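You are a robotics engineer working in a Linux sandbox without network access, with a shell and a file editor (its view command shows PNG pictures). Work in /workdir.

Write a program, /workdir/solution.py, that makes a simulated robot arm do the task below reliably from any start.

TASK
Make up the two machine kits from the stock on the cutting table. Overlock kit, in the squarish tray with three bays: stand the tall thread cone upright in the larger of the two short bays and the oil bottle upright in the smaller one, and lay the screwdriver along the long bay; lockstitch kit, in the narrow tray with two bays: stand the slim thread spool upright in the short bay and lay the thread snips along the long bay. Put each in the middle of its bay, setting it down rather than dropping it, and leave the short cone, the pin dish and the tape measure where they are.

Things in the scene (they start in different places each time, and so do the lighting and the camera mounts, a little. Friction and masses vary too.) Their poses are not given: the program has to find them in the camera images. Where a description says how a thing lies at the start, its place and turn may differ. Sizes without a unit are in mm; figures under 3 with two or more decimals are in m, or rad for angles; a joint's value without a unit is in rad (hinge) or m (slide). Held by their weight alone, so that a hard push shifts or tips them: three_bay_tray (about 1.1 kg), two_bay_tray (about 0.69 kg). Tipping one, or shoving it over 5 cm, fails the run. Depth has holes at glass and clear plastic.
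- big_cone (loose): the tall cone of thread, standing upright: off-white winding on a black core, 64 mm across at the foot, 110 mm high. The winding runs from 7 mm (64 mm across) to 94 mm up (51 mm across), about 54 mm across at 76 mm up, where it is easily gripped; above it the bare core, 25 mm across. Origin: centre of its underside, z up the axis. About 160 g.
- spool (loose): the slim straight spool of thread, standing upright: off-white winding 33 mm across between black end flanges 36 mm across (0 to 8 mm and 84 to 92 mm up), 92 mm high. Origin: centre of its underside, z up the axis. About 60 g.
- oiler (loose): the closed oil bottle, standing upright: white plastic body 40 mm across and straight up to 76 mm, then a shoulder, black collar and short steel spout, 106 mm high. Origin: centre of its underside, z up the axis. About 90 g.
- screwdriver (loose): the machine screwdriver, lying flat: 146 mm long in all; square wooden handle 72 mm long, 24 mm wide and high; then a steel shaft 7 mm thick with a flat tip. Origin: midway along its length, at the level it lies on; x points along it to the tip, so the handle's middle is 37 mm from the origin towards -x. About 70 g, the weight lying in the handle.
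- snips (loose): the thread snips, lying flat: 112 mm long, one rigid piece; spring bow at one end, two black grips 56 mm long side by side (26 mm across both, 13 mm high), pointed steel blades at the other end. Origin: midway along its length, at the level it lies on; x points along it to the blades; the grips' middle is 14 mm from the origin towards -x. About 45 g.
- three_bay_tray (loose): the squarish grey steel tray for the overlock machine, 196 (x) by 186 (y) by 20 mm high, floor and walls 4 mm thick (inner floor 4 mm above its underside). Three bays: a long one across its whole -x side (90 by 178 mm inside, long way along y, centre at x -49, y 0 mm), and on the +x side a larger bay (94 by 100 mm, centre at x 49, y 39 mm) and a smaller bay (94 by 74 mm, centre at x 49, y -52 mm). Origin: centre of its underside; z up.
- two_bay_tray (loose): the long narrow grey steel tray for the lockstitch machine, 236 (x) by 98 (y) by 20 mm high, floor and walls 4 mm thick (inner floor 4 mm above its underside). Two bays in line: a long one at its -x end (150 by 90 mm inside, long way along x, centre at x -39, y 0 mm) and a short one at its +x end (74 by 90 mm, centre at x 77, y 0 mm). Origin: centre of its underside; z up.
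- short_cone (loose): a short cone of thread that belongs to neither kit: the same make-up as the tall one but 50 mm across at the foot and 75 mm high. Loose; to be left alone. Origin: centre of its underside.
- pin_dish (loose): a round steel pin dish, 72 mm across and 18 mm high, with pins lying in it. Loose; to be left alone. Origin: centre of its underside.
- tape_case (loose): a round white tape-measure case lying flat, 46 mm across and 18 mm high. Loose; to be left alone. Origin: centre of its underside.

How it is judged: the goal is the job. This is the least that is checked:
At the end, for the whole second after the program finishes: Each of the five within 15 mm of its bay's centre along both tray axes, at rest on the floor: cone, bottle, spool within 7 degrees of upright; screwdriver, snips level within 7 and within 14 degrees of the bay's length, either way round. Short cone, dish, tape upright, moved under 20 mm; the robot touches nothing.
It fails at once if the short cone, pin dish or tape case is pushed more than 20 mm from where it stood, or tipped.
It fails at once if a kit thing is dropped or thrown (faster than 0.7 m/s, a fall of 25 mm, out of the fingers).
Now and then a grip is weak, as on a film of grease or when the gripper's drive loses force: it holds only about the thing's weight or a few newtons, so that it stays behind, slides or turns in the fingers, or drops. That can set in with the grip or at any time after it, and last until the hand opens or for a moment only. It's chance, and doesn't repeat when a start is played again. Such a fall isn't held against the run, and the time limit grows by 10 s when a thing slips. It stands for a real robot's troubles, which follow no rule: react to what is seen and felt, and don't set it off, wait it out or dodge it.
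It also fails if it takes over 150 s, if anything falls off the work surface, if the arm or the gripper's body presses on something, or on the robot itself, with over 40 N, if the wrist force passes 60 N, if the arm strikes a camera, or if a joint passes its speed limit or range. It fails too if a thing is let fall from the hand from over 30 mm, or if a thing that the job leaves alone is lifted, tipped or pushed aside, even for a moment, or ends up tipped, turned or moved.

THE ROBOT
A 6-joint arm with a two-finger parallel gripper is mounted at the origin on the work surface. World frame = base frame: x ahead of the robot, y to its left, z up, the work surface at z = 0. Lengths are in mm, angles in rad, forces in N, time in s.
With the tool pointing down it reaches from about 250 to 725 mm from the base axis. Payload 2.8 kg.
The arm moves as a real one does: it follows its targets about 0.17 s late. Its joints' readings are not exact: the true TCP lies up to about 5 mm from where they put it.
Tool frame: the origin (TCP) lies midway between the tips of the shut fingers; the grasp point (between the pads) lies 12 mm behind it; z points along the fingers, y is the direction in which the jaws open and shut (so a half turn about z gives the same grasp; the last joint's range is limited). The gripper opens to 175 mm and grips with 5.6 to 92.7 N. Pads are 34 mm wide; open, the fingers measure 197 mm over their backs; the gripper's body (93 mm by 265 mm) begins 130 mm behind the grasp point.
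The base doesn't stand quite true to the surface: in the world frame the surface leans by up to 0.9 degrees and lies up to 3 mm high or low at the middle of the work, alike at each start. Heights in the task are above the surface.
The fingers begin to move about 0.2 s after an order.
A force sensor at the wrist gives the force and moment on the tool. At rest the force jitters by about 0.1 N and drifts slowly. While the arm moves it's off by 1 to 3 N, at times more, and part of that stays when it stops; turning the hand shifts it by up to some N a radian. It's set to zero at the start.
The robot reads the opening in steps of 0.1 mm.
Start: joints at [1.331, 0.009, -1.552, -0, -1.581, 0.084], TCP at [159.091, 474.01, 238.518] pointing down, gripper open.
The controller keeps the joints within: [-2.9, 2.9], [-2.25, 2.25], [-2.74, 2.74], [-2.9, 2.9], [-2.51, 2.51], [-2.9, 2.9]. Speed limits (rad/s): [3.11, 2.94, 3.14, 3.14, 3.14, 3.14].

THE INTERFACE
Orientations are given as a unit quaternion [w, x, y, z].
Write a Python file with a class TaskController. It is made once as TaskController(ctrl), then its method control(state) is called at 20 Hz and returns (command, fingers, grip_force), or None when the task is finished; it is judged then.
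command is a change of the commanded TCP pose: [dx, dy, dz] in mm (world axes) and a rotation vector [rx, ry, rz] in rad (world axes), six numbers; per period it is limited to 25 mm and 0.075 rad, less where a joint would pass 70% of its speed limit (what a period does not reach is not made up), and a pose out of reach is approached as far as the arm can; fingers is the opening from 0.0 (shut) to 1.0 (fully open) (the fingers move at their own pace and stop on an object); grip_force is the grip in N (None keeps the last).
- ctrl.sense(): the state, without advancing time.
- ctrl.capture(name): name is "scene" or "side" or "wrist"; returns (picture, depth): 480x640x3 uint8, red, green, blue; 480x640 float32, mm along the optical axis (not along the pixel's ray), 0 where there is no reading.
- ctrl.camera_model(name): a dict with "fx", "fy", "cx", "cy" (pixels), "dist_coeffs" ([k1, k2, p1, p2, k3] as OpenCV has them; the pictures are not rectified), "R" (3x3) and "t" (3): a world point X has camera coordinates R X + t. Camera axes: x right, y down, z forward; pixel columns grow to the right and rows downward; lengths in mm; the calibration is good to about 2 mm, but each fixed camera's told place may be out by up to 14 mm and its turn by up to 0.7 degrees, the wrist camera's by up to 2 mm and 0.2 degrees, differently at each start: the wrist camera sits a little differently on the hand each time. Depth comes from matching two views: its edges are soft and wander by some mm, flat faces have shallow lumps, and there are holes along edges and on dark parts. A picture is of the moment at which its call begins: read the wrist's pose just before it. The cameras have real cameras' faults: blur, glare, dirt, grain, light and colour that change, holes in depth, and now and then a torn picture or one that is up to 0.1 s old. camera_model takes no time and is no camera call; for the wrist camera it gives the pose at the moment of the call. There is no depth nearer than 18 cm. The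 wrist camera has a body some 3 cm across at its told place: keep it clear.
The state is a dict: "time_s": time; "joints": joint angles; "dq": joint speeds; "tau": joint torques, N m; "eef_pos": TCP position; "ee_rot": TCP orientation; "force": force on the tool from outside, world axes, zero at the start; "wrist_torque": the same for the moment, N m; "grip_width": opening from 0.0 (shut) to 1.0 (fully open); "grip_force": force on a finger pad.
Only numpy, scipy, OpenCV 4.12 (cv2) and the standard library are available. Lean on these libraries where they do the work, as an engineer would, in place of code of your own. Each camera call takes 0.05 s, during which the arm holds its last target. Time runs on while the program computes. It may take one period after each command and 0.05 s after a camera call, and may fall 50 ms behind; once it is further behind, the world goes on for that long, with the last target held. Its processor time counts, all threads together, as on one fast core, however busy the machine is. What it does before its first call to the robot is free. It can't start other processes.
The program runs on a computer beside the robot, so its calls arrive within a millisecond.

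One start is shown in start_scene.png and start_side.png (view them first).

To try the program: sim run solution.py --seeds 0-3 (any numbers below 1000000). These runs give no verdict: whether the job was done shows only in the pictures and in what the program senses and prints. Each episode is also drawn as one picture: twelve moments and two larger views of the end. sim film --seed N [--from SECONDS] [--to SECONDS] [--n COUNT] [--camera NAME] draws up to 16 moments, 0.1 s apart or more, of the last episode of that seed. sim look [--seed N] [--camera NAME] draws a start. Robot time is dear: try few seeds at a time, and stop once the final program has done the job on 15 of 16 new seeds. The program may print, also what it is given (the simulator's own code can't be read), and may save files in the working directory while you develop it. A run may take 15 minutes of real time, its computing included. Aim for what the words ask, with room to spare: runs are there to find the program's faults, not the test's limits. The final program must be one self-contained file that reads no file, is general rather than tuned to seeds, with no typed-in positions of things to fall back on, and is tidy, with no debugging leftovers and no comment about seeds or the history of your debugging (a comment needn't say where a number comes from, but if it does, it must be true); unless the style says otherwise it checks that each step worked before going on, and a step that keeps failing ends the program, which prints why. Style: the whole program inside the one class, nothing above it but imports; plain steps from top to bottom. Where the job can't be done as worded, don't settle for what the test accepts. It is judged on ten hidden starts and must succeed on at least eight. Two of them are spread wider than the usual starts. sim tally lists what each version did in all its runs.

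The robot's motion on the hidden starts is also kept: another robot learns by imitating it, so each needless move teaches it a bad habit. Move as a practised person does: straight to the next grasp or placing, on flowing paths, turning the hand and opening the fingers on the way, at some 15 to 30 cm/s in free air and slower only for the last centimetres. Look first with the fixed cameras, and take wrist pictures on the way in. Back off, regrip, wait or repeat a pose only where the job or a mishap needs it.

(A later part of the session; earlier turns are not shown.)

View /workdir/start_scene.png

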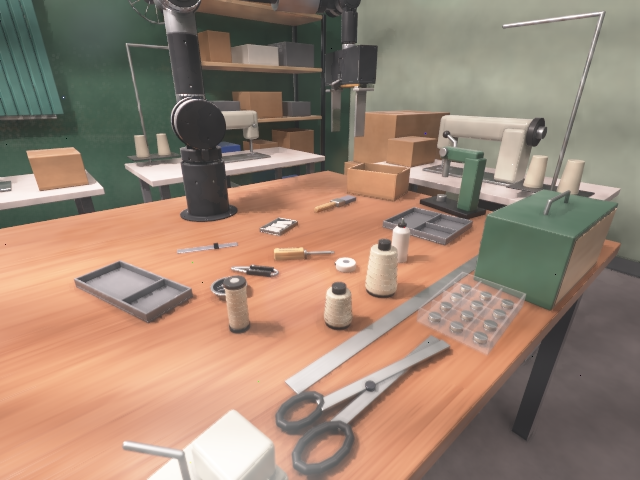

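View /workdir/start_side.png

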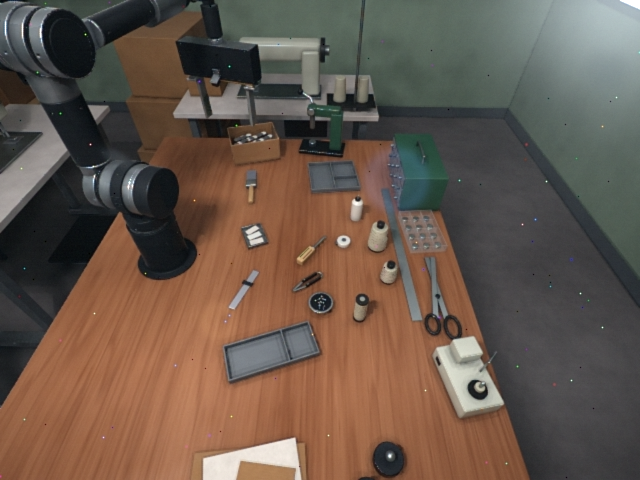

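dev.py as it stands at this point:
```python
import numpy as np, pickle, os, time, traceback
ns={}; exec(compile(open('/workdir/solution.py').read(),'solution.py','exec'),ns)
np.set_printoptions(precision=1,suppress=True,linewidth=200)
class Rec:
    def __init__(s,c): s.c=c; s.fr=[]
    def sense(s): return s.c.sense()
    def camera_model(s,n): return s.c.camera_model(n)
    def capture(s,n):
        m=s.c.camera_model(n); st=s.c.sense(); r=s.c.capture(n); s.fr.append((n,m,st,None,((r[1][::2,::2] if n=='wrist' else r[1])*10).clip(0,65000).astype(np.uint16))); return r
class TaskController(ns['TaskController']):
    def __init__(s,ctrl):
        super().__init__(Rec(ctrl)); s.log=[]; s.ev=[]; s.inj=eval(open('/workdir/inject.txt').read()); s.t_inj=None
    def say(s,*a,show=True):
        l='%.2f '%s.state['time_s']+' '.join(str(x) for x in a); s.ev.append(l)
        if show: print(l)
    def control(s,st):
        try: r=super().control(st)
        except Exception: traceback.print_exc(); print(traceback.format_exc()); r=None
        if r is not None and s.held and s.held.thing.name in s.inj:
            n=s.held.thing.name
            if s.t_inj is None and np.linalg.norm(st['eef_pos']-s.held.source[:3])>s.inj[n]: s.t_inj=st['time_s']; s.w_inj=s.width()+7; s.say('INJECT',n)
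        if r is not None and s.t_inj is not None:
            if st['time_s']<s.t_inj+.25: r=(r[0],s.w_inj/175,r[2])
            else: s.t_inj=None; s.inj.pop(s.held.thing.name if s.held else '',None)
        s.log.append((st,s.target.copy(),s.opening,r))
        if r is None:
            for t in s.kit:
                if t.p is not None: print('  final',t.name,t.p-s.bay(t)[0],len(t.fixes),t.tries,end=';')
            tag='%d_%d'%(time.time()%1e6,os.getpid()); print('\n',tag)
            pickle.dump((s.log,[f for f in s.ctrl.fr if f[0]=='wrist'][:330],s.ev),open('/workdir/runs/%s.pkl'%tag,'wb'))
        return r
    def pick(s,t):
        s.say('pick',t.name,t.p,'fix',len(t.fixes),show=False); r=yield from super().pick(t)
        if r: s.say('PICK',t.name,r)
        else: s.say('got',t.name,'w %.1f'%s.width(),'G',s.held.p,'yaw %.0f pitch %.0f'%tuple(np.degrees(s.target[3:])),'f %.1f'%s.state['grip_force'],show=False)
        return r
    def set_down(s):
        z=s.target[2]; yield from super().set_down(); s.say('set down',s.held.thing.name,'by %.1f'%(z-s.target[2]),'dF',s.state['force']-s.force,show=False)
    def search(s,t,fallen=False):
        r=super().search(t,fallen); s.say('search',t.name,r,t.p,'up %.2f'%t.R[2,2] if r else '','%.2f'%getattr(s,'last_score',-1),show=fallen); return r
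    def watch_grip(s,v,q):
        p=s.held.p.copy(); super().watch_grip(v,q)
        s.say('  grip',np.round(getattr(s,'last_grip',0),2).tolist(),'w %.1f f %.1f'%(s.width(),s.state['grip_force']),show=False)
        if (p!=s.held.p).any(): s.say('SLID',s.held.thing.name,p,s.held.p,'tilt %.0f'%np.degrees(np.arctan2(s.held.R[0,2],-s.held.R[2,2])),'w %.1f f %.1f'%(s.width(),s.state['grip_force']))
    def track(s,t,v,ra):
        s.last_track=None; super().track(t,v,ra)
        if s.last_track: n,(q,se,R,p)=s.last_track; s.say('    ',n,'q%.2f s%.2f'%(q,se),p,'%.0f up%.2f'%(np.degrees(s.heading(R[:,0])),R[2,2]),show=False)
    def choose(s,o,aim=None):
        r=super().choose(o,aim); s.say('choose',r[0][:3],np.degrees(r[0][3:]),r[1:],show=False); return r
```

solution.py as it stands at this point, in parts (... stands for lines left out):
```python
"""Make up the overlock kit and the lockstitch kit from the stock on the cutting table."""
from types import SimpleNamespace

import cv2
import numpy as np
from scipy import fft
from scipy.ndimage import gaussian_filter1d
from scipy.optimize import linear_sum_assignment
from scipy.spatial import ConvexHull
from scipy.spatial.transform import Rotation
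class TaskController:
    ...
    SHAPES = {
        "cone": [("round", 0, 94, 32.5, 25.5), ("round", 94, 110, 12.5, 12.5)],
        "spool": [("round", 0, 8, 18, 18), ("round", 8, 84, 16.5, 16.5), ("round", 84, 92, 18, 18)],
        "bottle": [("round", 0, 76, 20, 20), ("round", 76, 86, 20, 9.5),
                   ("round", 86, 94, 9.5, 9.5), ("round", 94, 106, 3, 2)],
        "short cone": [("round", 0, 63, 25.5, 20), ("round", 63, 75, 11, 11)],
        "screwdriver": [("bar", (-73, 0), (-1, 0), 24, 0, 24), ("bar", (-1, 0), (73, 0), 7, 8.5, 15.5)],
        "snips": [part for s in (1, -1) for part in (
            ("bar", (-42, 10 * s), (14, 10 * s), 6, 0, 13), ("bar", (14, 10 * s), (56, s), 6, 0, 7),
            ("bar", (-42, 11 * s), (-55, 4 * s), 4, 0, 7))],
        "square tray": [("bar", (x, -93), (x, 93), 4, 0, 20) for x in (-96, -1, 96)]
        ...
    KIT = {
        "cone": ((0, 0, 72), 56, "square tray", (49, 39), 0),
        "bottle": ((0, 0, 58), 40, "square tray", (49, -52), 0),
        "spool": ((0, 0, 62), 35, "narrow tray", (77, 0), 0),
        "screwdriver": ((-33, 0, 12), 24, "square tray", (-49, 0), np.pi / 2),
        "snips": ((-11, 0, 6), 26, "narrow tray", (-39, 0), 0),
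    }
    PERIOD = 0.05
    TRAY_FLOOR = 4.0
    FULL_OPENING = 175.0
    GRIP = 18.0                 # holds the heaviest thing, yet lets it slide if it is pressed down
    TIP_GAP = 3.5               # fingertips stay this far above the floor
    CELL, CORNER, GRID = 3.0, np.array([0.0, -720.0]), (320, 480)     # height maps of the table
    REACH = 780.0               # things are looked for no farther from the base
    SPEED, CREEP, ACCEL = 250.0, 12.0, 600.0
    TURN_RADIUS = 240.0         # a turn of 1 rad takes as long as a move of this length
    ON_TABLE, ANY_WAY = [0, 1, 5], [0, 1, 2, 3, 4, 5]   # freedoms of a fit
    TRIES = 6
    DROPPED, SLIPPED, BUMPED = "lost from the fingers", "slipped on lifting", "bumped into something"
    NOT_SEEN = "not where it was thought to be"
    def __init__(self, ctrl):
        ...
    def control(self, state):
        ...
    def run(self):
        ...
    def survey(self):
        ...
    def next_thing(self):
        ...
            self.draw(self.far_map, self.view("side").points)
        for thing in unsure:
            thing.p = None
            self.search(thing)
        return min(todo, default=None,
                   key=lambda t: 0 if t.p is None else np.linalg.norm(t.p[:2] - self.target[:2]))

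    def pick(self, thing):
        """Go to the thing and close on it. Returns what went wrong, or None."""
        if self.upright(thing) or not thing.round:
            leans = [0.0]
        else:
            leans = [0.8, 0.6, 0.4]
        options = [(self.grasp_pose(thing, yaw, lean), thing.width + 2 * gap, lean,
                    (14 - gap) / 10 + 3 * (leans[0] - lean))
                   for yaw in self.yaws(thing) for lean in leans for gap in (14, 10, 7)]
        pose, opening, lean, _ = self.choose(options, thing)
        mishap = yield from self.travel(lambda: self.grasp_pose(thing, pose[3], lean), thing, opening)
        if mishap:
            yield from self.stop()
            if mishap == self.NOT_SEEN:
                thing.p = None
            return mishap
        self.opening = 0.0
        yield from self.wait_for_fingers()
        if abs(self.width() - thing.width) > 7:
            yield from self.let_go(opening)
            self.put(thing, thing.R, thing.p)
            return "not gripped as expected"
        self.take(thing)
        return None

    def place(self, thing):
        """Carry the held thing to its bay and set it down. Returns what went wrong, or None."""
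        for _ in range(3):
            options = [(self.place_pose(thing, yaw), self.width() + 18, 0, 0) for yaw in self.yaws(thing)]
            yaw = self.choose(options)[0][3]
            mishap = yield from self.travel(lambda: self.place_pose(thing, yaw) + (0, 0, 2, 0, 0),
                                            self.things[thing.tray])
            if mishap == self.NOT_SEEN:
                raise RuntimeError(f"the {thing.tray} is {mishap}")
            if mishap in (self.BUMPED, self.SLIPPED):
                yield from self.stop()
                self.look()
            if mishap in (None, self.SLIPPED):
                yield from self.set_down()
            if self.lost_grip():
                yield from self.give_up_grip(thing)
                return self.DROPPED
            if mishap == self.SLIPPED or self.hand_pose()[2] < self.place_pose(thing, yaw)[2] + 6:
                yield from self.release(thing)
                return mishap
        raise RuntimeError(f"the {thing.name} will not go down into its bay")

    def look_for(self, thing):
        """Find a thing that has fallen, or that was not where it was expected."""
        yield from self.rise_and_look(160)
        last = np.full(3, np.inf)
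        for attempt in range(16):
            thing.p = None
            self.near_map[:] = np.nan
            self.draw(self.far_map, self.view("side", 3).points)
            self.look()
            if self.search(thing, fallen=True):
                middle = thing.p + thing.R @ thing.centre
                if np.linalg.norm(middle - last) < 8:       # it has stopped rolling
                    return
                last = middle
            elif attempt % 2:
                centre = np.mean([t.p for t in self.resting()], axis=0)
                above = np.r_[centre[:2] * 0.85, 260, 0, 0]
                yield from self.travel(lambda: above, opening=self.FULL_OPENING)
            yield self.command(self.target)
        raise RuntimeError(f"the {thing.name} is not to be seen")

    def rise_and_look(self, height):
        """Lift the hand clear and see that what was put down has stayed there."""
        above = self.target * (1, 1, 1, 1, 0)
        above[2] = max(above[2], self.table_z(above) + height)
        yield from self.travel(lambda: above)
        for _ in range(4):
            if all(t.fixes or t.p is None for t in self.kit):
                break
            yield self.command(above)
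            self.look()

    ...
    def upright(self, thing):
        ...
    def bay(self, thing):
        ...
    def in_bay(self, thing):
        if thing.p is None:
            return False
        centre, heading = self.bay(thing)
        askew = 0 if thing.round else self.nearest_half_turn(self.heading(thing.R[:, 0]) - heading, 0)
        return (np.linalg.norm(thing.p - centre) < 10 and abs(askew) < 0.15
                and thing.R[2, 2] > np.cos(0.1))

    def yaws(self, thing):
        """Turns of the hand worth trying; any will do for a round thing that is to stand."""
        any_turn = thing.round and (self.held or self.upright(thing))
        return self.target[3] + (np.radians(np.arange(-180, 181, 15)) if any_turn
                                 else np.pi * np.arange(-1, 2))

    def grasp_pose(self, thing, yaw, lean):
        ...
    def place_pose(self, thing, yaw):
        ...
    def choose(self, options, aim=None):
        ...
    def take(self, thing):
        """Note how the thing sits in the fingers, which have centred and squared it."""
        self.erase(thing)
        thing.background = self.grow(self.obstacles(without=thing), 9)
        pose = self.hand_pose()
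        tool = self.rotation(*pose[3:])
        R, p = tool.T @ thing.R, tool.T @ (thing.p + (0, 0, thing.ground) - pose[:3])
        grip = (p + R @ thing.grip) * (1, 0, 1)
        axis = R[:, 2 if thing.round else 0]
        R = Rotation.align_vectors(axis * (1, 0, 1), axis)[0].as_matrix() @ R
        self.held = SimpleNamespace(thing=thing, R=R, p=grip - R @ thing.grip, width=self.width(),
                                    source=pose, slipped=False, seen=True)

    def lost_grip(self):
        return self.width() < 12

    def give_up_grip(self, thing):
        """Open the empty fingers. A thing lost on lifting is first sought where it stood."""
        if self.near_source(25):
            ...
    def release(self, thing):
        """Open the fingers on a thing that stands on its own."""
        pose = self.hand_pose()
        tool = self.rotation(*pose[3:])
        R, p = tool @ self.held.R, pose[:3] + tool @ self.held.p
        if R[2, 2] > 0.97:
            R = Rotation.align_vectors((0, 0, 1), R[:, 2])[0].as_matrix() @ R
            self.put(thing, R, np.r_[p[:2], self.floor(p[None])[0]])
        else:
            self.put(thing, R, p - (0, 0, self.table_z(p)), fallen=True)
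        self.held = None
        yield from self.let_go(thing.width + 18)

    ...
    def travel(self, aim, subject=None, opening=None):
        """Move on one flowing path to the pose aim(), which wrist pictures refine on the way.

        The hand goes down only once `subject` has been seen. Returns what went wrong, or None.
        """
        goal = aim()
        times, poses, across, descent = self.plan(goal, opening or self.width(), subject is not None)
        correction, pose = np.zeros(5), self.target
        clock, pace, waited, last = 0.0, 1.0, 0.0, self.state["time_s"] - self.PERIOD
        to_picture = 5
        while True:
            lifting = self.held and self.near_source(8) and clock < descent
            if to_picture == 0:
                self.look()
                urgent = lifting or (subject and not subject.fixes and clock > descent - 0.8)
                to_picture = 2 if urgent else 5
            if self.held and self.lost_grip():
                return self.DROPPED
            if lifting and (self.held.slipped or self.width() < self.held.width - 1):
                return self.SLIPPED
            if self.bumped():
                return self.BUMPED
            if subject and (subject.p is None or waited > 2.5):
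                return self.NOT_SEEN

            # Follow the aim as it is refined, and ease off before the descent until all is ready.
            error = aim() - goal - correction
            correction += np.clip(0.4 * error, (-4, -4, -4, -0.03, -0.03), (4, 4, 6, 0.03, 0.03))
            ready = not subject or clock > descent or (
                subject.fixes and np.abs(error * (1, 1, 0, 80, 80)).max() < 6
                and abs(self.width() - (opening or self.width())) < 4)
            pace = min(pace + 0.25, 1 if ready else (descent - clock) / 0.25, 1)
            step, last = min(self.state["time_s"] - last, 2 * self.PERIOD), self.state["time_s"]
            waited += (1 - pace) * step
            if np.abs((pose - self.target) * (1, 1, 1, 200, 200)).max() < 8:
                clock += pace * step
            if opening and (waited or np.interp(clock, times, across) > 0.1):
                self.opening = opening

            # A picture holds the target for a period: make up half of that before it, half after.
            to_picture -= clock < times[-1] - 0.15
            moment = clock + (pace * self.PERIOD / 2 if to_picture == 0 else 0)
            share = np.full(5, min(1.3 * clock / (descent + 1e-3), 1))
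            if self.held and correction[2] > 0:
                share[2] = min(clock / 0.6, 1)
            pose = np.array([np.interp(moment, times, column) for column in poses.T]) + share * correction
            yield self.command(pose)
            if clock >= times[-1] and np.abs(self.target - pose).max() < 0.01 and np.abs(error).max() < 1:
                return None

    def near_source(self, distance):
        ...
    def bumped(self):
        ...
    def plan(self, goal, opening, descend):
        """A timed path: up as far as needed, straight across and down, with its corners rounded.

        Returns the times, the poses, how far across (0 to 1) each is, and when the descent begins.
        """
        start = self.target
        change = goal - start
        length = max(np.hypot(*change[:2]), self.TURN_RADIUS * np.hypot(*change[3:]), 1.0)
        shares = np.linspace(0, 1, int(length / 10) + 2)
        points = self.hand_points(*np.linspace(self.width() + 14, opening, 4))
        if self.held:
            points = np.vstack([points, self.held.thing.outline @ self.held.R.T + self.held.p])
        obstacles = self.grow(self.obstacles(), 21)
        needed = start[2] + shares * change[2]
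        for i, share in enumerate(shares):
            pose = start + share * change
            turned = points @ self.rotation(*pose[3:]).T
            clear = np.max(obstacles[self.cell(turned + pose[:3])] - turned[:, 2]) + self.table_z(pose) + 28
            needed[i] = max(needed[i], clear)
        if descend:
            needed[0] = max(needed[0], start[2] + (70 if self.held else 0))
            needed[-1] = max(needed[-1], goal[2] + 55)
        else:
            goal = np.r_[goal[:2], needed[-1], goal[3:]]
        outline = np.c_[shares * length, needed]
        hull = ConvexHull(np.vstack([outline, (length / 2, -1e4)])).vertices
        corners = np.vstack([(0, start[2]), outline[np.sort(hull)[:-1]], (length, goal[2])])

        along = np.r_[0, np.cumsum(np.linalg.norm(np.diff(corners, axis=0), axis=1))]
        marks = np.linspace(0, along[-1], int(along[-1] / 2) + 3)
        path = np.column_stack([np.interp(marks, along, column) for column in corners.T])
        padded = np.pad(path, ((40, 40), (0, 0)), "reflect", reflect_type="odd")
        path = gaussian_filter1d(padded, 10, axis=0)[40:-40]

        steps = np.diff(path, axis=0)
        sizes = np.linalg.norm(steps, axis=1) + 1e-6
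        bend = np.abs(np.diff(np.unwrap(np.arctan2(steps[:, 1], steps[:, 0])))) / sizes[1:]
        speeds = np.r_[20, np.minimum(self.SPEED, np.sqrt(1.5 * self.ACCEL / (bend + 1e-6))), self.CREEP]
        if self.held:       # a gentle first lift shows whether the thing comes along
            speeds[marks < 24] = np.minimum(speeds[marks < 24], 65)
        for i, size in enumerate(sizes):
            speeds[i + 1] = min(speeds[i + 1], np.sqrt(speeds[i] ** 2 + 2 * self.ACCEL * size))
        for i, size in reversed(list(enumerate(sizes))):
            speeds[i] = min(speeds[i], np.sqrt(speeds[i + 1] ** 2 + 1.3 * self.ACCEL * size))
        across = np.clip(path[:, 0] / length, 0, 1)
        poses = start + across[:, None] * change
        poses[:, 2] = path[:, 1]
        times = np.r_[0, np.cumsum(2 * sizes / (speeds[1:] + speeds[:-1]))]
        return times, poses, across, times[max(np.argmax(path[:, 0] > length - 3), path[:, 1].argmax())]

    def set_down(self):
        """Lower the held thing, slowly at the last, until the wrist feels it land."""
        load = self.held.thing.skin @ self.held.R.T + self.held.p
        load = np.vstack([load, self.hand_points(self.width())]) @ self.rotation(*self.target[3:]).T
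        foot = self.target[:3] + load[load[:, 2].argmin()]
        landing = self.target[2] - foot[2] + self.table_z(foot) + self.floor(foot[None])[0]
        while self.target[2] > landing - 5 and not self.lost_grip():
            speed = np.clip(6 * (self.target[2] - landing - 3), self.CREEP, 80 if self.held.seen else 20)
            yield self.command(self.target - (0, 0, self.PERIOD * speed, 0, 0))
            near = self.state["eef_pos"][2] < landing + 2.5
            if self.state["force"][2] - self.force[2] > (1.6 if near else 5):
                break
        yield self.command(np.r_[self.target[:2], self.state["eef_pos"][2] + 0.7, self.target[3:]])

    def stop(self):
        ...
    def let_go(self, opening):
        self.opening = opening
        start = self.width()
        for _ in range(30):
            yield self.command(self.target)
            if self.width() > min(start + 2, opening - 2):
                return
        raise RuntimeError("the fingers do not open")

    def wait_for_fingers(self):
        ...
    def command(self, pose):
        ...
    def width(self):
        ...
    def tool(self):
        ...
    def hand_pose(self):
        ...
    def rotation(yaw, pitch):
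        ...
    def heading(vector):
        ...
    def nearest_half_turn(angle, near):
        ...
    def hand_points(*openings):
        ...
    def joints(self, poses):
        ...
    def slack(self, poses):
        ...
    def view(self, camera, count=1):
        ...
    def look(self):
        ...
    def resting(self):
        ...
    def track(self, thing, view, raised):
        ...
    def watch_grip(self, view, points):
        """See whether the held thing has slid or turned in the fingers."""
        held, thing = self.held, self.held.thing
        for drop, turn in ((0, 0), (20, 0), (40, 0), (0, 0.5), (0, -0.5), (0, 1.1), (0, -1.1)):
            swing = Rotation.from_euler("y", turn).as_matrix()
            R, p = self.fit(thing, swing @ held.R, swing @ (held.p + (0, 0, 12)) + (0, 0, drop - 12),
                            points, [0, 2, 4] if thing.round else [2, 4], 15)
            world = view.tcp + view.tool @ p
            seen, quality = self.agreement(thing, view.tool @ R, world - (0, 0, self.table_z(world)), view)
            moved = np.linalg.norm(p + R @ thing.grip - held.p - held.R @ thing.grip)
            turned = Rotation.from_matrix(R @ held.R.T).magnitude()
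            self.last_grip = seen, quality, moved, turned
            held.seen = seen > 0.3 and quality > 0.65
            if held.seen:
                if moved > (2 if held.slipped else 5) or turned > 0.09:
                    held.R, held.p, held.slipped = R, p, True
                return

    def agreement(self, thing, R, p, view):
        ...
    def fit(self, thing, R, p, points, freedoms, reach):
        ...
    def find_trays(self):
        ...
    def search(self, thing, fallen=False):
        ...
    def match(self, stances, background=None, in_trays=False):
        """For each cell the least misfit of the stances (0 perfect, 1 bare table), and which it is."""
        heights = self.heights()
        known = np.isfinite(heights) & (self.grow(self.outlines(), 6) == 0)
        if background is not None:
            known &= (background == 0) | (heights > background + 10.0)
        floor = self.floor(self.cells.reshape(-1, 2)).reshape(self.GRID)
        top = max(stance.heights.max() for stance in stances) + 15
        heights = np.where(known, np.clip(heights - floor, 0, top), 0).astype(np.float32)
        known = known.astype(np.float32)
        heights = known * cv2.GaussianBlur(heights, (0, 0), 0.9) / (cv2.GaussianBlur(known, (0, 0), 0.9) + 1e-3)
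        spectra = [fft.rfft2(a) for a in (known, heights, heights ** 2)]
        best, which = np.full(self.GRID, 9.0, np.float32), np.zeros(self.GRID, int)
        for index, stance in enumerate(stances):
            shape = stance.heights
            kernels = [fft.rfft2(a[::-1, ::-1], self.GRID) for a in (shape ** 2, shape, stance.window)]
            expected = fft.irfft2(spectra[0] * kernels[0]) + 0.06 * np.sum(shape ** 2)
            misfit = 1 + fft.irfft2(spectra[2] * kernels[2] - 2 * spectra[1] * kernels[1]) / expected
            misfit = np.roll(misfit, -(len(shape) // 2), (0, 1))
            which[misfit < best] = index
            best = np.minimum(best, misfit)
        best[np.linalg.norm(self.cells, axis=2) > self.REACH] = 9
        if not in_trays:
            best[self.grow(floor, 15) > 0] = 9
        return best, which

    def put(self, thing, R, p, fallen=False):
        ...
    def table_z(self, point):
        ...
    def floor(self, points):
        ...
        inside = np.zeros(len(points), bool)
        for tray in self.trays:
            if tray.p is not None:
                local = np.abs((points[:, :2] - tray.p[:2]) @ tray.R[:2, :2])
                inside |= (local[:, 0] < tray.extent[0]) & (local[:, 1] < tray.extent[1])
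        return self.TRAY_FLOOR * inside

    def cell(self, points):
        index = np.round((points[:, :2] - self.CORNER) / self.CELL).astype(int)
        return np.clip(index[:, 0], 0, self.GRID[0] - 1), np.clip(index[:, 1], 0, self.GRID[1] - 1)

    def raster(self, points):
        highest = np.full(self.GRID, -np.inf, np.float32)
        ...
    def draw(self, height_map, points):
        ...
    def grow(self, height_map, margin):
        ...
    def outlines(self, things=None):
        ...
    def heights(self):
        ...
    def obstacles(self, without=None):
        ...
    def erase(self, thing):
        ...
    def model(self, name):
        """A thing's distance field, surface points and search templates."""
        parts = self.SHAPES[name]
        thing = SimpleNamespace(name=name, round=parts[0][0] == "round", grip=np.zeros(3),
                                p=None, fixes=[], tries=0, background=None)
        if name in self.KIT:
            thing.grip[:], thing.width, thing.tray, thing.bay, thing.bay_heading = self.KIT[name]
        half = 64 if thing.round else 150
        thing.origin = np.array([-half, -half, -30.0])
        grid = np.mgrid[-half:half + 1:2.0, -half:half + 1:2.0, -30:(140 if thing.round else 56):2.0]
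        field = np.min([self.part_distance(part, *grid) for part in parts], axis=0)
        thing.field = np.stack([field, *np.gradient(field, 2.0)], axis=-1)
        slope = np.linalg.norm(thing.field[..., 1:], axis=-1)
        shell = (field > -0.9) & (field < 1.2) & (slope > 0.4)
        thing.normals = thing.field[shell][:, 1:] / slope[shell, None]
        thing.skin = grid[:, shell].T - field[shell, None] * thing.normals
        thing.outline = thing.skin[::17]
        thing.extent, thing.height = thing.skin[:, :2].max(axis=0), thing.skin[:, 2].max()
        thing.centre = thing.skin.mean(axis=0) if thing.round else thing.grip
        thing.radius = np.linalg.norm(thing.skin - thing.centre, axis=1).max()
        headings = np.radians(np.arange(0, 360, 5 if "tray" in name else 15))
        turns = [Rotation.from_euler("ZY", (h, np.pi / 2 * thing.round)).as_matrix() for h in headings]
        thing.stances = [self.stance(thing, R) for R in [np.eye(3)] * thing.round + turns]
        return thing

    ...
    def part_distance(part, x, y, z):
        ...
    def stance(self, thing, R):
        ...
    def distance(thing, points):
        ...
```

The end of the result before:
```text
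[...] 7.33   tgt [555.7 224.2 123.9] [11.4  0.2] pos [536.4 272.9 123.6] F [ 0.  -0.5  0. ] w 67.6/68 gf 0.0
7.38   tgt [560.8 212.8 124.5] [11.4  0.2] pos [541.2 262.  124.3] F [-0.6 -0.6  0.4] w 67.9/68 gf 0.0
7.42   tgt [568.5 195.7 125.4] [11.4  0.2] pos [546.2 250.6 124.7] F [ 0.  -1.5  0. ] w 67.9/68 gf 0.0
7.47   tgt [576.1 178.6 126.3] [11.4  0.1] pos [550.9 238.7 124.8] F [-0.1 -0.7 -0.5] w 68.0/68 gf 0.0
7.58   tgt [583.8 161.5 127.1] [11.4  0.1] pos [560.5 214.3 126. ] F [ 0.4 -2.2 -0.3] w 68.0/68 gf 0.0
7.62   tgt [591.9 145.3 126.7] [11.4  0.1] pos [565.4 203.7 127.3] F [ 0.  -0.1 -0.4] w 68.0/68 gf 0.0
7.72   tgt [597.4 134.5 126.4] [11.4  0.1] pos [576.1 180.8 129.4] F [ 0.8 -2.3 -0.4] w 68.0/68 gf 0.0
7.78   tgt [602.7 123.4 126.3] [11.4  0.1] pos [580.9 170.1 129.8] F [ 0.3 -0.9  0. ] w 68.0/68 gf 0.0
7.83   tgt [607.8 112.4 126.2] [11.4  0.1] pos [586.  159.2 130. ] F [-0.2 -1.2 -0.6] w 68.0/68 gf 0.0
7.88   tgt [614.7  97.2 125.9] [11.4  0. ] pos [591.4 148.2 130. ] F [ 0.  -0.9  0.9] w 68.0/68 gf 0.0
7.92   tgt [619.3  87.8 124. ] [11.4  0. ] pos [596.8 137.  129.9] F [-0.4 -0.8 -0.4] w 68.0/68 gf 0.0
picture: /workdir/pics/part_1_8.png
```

```bash
cd /workdir; python3 - <<'E'
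s=open('solution.py').read()
def sub(a,b,new):
    global s
    i=s.index(a); j=s.index(b,i); s=s[:i]+new+s[j:]
def rep(a,b):
    global s
    assert a in s,a
    s=s.replace(a,b)
sub("    def pick(self, thing):","    def look_for",'''    def pick(self, thing):
        """Go to the thing and close on it. Returns what went wrong, or None."""
        grasp = self.choose(self.grasps(thing), thing)
        if grasp is None:
            above = np.r_[(thing.p + thing.R @ thing.centre)[:2], 150, self.target[3], 0]
            if self.slack(above[None]) < 0.1:
                raise RuntimeError(f"the {thing.name} is out of reach")
            yield from self.travel(lambda: above)
            self.look()
            return "no room for the fingers"
        mishap = yield from self.travel(grasp.aim, thing, grasp.opening)
        if mishap:
            yield from self.stop()
            if mishap == self.NOT_SEEN:
                thing.p = None
            return mishap
        self.opening = 0.0
        yield from self.wait_for_fingers()
        if abs(self.width() - thing.width) > 8:
            yield from self.let_go(grasp.opening)
            self.put(thing, thing.R, thing.p, thing.fallen)
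            return "not gripped as expected"
        self.take(thing)
        return None

    def place(self, thing):
        """Carry the held thing to its bay and set it down. Returns what went wrong, or None."""
        for _ in range(3):
            placing = self.choose(self.placings(thing))
            if placing:
                mishap = yield from self.travel(placing.aim, self.things[thing.tray])
            else:
                aside = self.aside_pose(thing)
                mishap = yield from self.travel(lambda: aside)
            if mishap == self.NOT_SEEN:
                raise RuntimeError(f"the {thing.tray} is {mishap}")
            if mishap in (self.BUMPED, self.SLIPPED):
                yield from self.stop()
                self.look()
            if mishap in (None, self.SLIPPED):
                yield from self.set_down()
            if self.lost_grip():
                yield from self.give_up_grip(thing)
                return self.DROPPED
            if self.hand_pose()[2] < self.landing_height() + 10:
                yield from self.release(thing)
                return mishap if placing else "laid aside, to be gripped afresh"
        raise RuntimeError(f"the {thing.name} will not go down into its bay")

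''')
rep('''            yield self.command(above)
            self.look()''','''            yield self.command(self.target)
            self.look()''')
sub("    def yaws(self, thing):","    def take(",'''    def grasps(self, thing):
        """The ways of gripping the thing, each with a cost for being less sure than the best."""
        standing = thing.round and self.upright(thing)
        if standing:
            ways = [(0, 0, 0, 0)]       # lean of the hand, shift along the thing, least height, cost
        elif thing.round:
            ways = [(lean, shift, 0, cost + shift / 30) for lean, cost in ((0.8, 0), (0.55, 1)) for shift in (0, 15)]
            ways += [(0, shift, least, 6 + least / 8) for shift in (0, -25, 12) for least in (0, self.OVER_WALL)]
        else:
            ways = [(0, shift, 0, abs(shift) / 12) for shift in (0, -14, 14)]
            if thing.p[2] + thing.height > self.OVER_WALL + 4:
                ways.append((0, 0, self.OVER_WALL, 8))
        return [SimpleNamespace(aim=partial(self.grasp_pose, thing, yaw, *way), opening=thing.width + 2 * gap,
                                cost=cost + gap_cost)
                for yaw in self.yaws(standing) for *way, cost in ways
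                for gap, gap_cost in ((14, 0), (10, 0.6), (7, 1.6))]

    def placings(self, thing):
        """The ways of holding the hand over the bay; none if it would have to lean too far."""
        options = [SimpleNamespace(aim=partial(self.place_pose, thing, yaw), opening=thing.width + 18, cost=0)
                   for yaw in self.yaws(thing.round)]
        return options if abs(options[0].aim()[4]) < 1.15 else []

    def yaws(self, any_turn):
        return self.target[3] + np.radians(np.arange(-180, 181, 15 if any_turn else 180))

    def grasp_pose(self, thing, yaw, lean, shift, least_height):
        """Hand pose for a grasp. Leaning towards a fallen thing's top lets the hand stand it up."""
        point, pitch = thing.p + thing.R @ thing.grip, 0.0
        if not (thing.round and self.upright(thing)):
            axis = thing.R[:, thing.long_axis]
            point = thing.p + axis * 0.55 * thing.height if thing.round else point
            point = point + shift * axis
            yaw = self.nearest_half_turn(self.heading(axis), yaw)
            pitch = -lean * np.sign(np.cos(yaw - self.heading(axis)))
        tcp = point + 12 * self.rotation(yaw, pitch)[:, 2]
        tcp[2] = max(tcp[2], least_height, self.floor(tcp[None])[0] + self.TIP_GAP + 17 * abs(np.sin(pitch)))
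        return np.r_[tcp[:2], tcp[2] + thing.ground, yaw, pitch]

    def place_pose(self, thing, yaw):
        """Hand pose that has the held thing level, just above the middle of its bay."""
        centre, heading = self.bay(thing)
        R, p = self.held.R, self.held.p
        pitch = np.arctan2(R[0, 2], -R[2, 2])
        if not thing.round:
            yaw = self.nearest_half_turn(heading - self.heading(self.rotation(0, pitch) @ R[:, 0]), yaw)
        tcp = centre - self.rotation(yaw, pitch) @ p
        tcp[2] = max(tcp[2], centre[2] + 17 * abs(np.sin(pitch))) + 2
        return np.r_[tcp[:2], tcp[2] + self.things[thing.tray].ground, yaw, pitch]

    def aside_pose(self, thing):
        """Hand pose for laying the held thing on a clear patch of table, well within reach."""
        known = self.grow(np.isfinite(self.heights()).astype(np.uint8), 6) > 0
        clear = known & (self.obstacles() == 0) & (self.floor_map() == 0)
        room = self.CELL * cv2.distanceTransform(clear.astype(np.uint8), cv2.DIST_L2, 3)
        merit = (np.minimum(room, 110) - 0.1 * np.linalg.norm(self.cells - self.target[:2], axis=2)
                 - np.maximum(np.abs(np.linalg.norm(self.cells, axis=2) - 510) - 90, 0))
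        spot = self.cells[np.unravel_index(merit.argmax(), self.GRID)]
        axis = self.held.R[:, thing.long_axis]
        yaw = self.heading(spot) + np.copysign(np.pi / 2, self.target[3] - self.heading(spot))
        return np.r_[spot, 0, yaw, np.clip(np.arctan(axis[2] / (axis[0] + 1e-9)), -0.8, 0.8)]

    def choose(self, options, subject=None):
        """The free and reachable option with the most room and the least turning, if there is one.

        The camera sees farthest along the jaws' axis, so that is best kept along the way between the trays.
        """
        obstacles = self.obstacles(without=subject)
        margins = (0, 3, 6, 9, 12)
        grown = [self.grow(obstacles, margin) for margin in margins]
        lane = self.heading(self.trays[0].p - self.trays[1].p)
        free = []
        for option in options:
            pose = option.aim()
            points = self.hand_points(option.opening) @ self.rotation(*pose[3:]).T + pose[:3]
            cells, heights = self.cell(points), points[:, 2] - self.table_z(pose)
            tight = [np.any((g[cells] > 0) & (g[cells] + 1.0 * m > heights)) for g, m in zip(grown, margins)]
            turn, twist = abs(pose[3] - self.target[3]), abs(pose[3] - self.heading(pose))
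            option.cost += (np.dot(tight[1:], (8, 2, 1, 0.5)) + 0.6 * turn + max(twist - 1.8, 0)
                            + 1.3 * max(abs(np.cos(pose[3] - lane)), 0.3))
            self.last_tight = option.tight = tight
            if not tight[0]:
                free.append(option)
        free.sort(key=lambda option: option.cost)
        for least_slack in (0.3, 0.1):
            for option in free:
                if self.slack(np.linspace(self.target, option.aim(), 12)[1:]) > least_slack:
                    return option
        return None

''')
rep("from types import","from functools import partial\nfrom types import")
rep("axis = R[:, 2 if thing.round else 0]","axis = R[:, thing.long_axis]")
rep("        half = 64 if thing.round","        thing.long_axis = 2 if thing.round else 0\n        half = 64 if thing.round")
rep("    CELL, CORNER","    OVER_WALL = 23.5            # fingertips at this height clear a tray's walls\n    CELL, CORNER")
rep("return self.width() < 12","return self.width() < 3")
rep("            if self.bumped():\n                return","            if clock > 0.3 and self.bumped():\n                return")
rep('''            if lifting and (self.held.slipped or self.width() < self.held.width - 1):''','''            if lifting and self.slipping():''')
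rep('''    def lost_grip(self):''','''    def slipping(self):
        return self.held.slipped or self.width() < self.held.width - 1 or self.state["grip_force"] < self.GRIP / 3

    def lost_grip(self):''')
rep('''        if descend:
            needed[0] = max(needed[0], start[2] + (60 if self.held else 0))
'''.replace("60","70"),'''        if self.held:
            needed[0] = max(needed[0], start[2] + 70)
        if descend:
''')
sub("    def set_down(self):","        while self.target[2] > landing",'''    def landing_height(self):
        """The TCP's z at which the held thing, or else a fingertip, meets the floor below it."""
        load = self.held.thing.skin @ self.held.R.T + self.held.p
        load = np.vstack([load, self.hand_points(self.width())]) @ self.rotation(*self.target[3:]).T
        foot = self.target[:3] + load[load[:, 2].argmin()]
        return self.target[2] - foot[2] + self.table_z(foot) + self.floor(foot[None])[0]

    def set_down(self):
        """Lower the held thing, slowly at the last, until the wrist feels it land."""
        landing = self.landing_height()
''')
rep("floor = self.floor(self.cells.reshape(-1, 2)).reshape(self.GRID)","floor = self.floor_map()")
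rep('''    def cell(self, points):''','''    def floor_map(self):
        return self.floor(self.cells.reshape(-1, 2)).reshape(self.GRID)

    def cell(self, points):''')
rep('''        held.R, held.p, held.slipped''','''        held.R, held.p, held.slipped''')
rep('''        pose = self.hand_pose()
        tool = self.rotation(*pose[3:])
        R, p = tool @ self.held.R, pose[:3] + tool @ self.held.p''','''        pose = self.hand_pose()
        tool = self.rotation(*pose[3:])
        R, p = tool @ self.held.R, pose[:3] + tool @ self.held.p''')
rep('''            if mishap == self.NOT_SEEN:
                raise RuntimeError(f"the {thing.tray}''','''            if mishap == self.NOT_SEEN:
                raise RuntimeError(f"the {thing.tray}''')
rep('''                yield from self.release(thing)
                return mishap if placing else "laid aside, to be gripped afresh"
''','''                yield from self.release(thing)
                return mishap if placing else "laid aside, to be gripped afresh"
            self.held.slipped, self.held.width = False, self.width()
''')
open('solution.py','w').write(s)
s=open('dev.py').read()
rep("s.say('choose',r[0][:3],np.degrees(r[0][3:]),r[1:],show=False); return r","(s.say('choose',r.aim()[:3],np.degrees(r.aim()[3:]),r.aim.args[2:],r.opening,'tight',int(sum(r.tight)),'cost %.1f'%r.cost,show=bool(abs(r.aim()[4])>.1 or sum(r.tight)>2)) if r else s.say('choose NONE')); return r")
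rep("        s.log.append((st,s.target.copy(),s.opening,r))\n","""        s.log.append((st,s.target.copy(),s.opening,r))
        if len(s.log)%20==0: pickle.dump((s.log[-400:],[],s.ev),open('/workdir/runs/p_%d.pkl'%os.getpid(),'wb')) if s.dump else 0
""")
rep("s.t_inj=None\n    def say","s.t_inj=None; s.dump=bool(s.inj); print('pid',os.getpid())\n    def say")
open('dev.py','w').write(s)
E
rm runs/*; echo "{'cone':110,'bottle':160}" > inject.txt; sim run dev.py --seeds 8-10
```

```text
seed 8: ran (44.19 s, 1.19 s of it while the program computed)
  peaks (forces smoothed over 0.04 s; joint_speed as a share of its limit): {'wrist_N': 25.03, 'joint_speed': 0.5}
  printed:
    pid 5261
    17.02 INJECT cone
    17.32 SLID cone [-0.5  0.  61. ] [-2.1  0.  70. ] tilt 1 w 60.0 f 0.0
    cone: lost from the fingers
    18.32 search cone True [552.   42.   32.4] up 0.00 0.10
    18.65 search cone True [525.7  28.3  32.4] up 0.00 0.09
    18.98 search cone True [516.7  25.3  32.4] up 0.00 0.09
    19.30 search cone True [513.7  22.3  32.4] up 0.00 0.10
    19.30 choose [547.2 -35.6  24.5] [-60.  -45.8] (0.8, 15, 0) 84 tight 3 cost 5.5
    21.77 choose [558.5 402.5  68.8] [-18.2  48.2] () 74 tight 0 cost 0.9
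    27.93 search snips True [536.8 -82.6   0. ] up 1.00 0.27
    28.25 search snips True [536.8 -79.6   0. ] up 1.00 0.18
    31.39 choose [ 369.  -259.7   15.3] [-5.5 -0.5] () 44 tight 3 cost 4.6
    39.44 SLID screwdriver [-19.3  -0.    4.5] [-20.3  -0.    6.2] tilt 5 w 23.9 f 18.0
    Both kits are made up.
      final cone [1.5 5.7 0. ] 5 2;  final bottle [3.  4.1 0. ] 5 1;  final spool [ 0.6  1.9 -0. ] 5 1;  final screwdriver [0.7 3.7 0. ] 2 1;  final snips [ 0.3  2.  -0. ] 3 1;
     215742_5261
seed 9: ran (59.72 s, 1.17 s of it while the program computed)
  peaks (forces smoothed over 0.04 s; joint_speed as a share of its limit): {'wrist_N': 16.59, 'joint_speed': 0.58}
  printed:
    pid 5262
    12.32 INJECT bottle
    bottle: lost from the fingers
    14.52 search bottle True [ 681. -216.    0.] up 1.00 0.09
    14.84 search bottle True [ 681. -216.    0.] up 1.00 0.10
    23.78 INJECT cone
    24.18 SLID cone [-0.5 -0.  60.9] [-2.9  0.  90.1] tilt 1 w 60.9 f 0.0
    cone: lost from the fingers
    25.68 search cone True [ 615.  -232.5   32.4] up 0.00 0.10
    26.01 search cone True [ 612.  -232.5   32.4] up 0.00 0.10
    26.01 choose [ 612.  -180.6   25.2] [ 90.  -45.8] (0.8, 0, 0) 84 tight 0 cost 2.0
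    28.62 choose [ 635.  -321.2   61.5] [18.9 48.3] () 74 tight 0 cost 1.2
    38.32 PICK screwdriver not where it was thought to be
    screwdriver: not where it was thought to be
    39.47 search screwdriver True [477.5 -97.1   0. ] up 1.00 0.12
    39.78 search screwdriver True [477.5 -97.1   0. ] up 1.00 0.13
    48.77 choose NONE
    snips: laid aside, to be gripped afresh
    Both kits are made up.
      final cone [0.2 0.  0. ] 5 2;  final bottle [-1.2  0.4  0. ] 5 2;  final spool [1.6 5.6 0. ] 5 1;  final screwdriver [-2.6 -1.6  0. ] 5 2;  final snips [0.5 1.8 0. ] 2 2;
     215768_5262
seed 10: ran (11.8 s, 0.7 s of it while the program computed)
  peaks (forces smoothed over 0.04 s; joint_speed as a share of its limit): {'wrist_N': 2.35, 'joint_speed': 0.19}
  printed:
    pid 5264
    Stopped: the narrow tray is not where it was thought to be
      final cone [ 189.2 -334.1   -4. ] 5 0;  final bottle [ 221.2 -534.8   -4. ] 4 0;  final spool [136.3 622.1  -4. ] 4 1;  final screwdriver [  77.5 -288.5   -4. ] 1 0;  final snips [122.  365.7  -4. ] 4 0;
     215689_5264
seed 8 drawn, picture: /workdir/pics/film_34_8.png
seed 9 drawn, picture: /workdir/pics/film_34_9.png
seed 10 drawn, picture: /workdir/pics/film_34_10.png
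3 run
```

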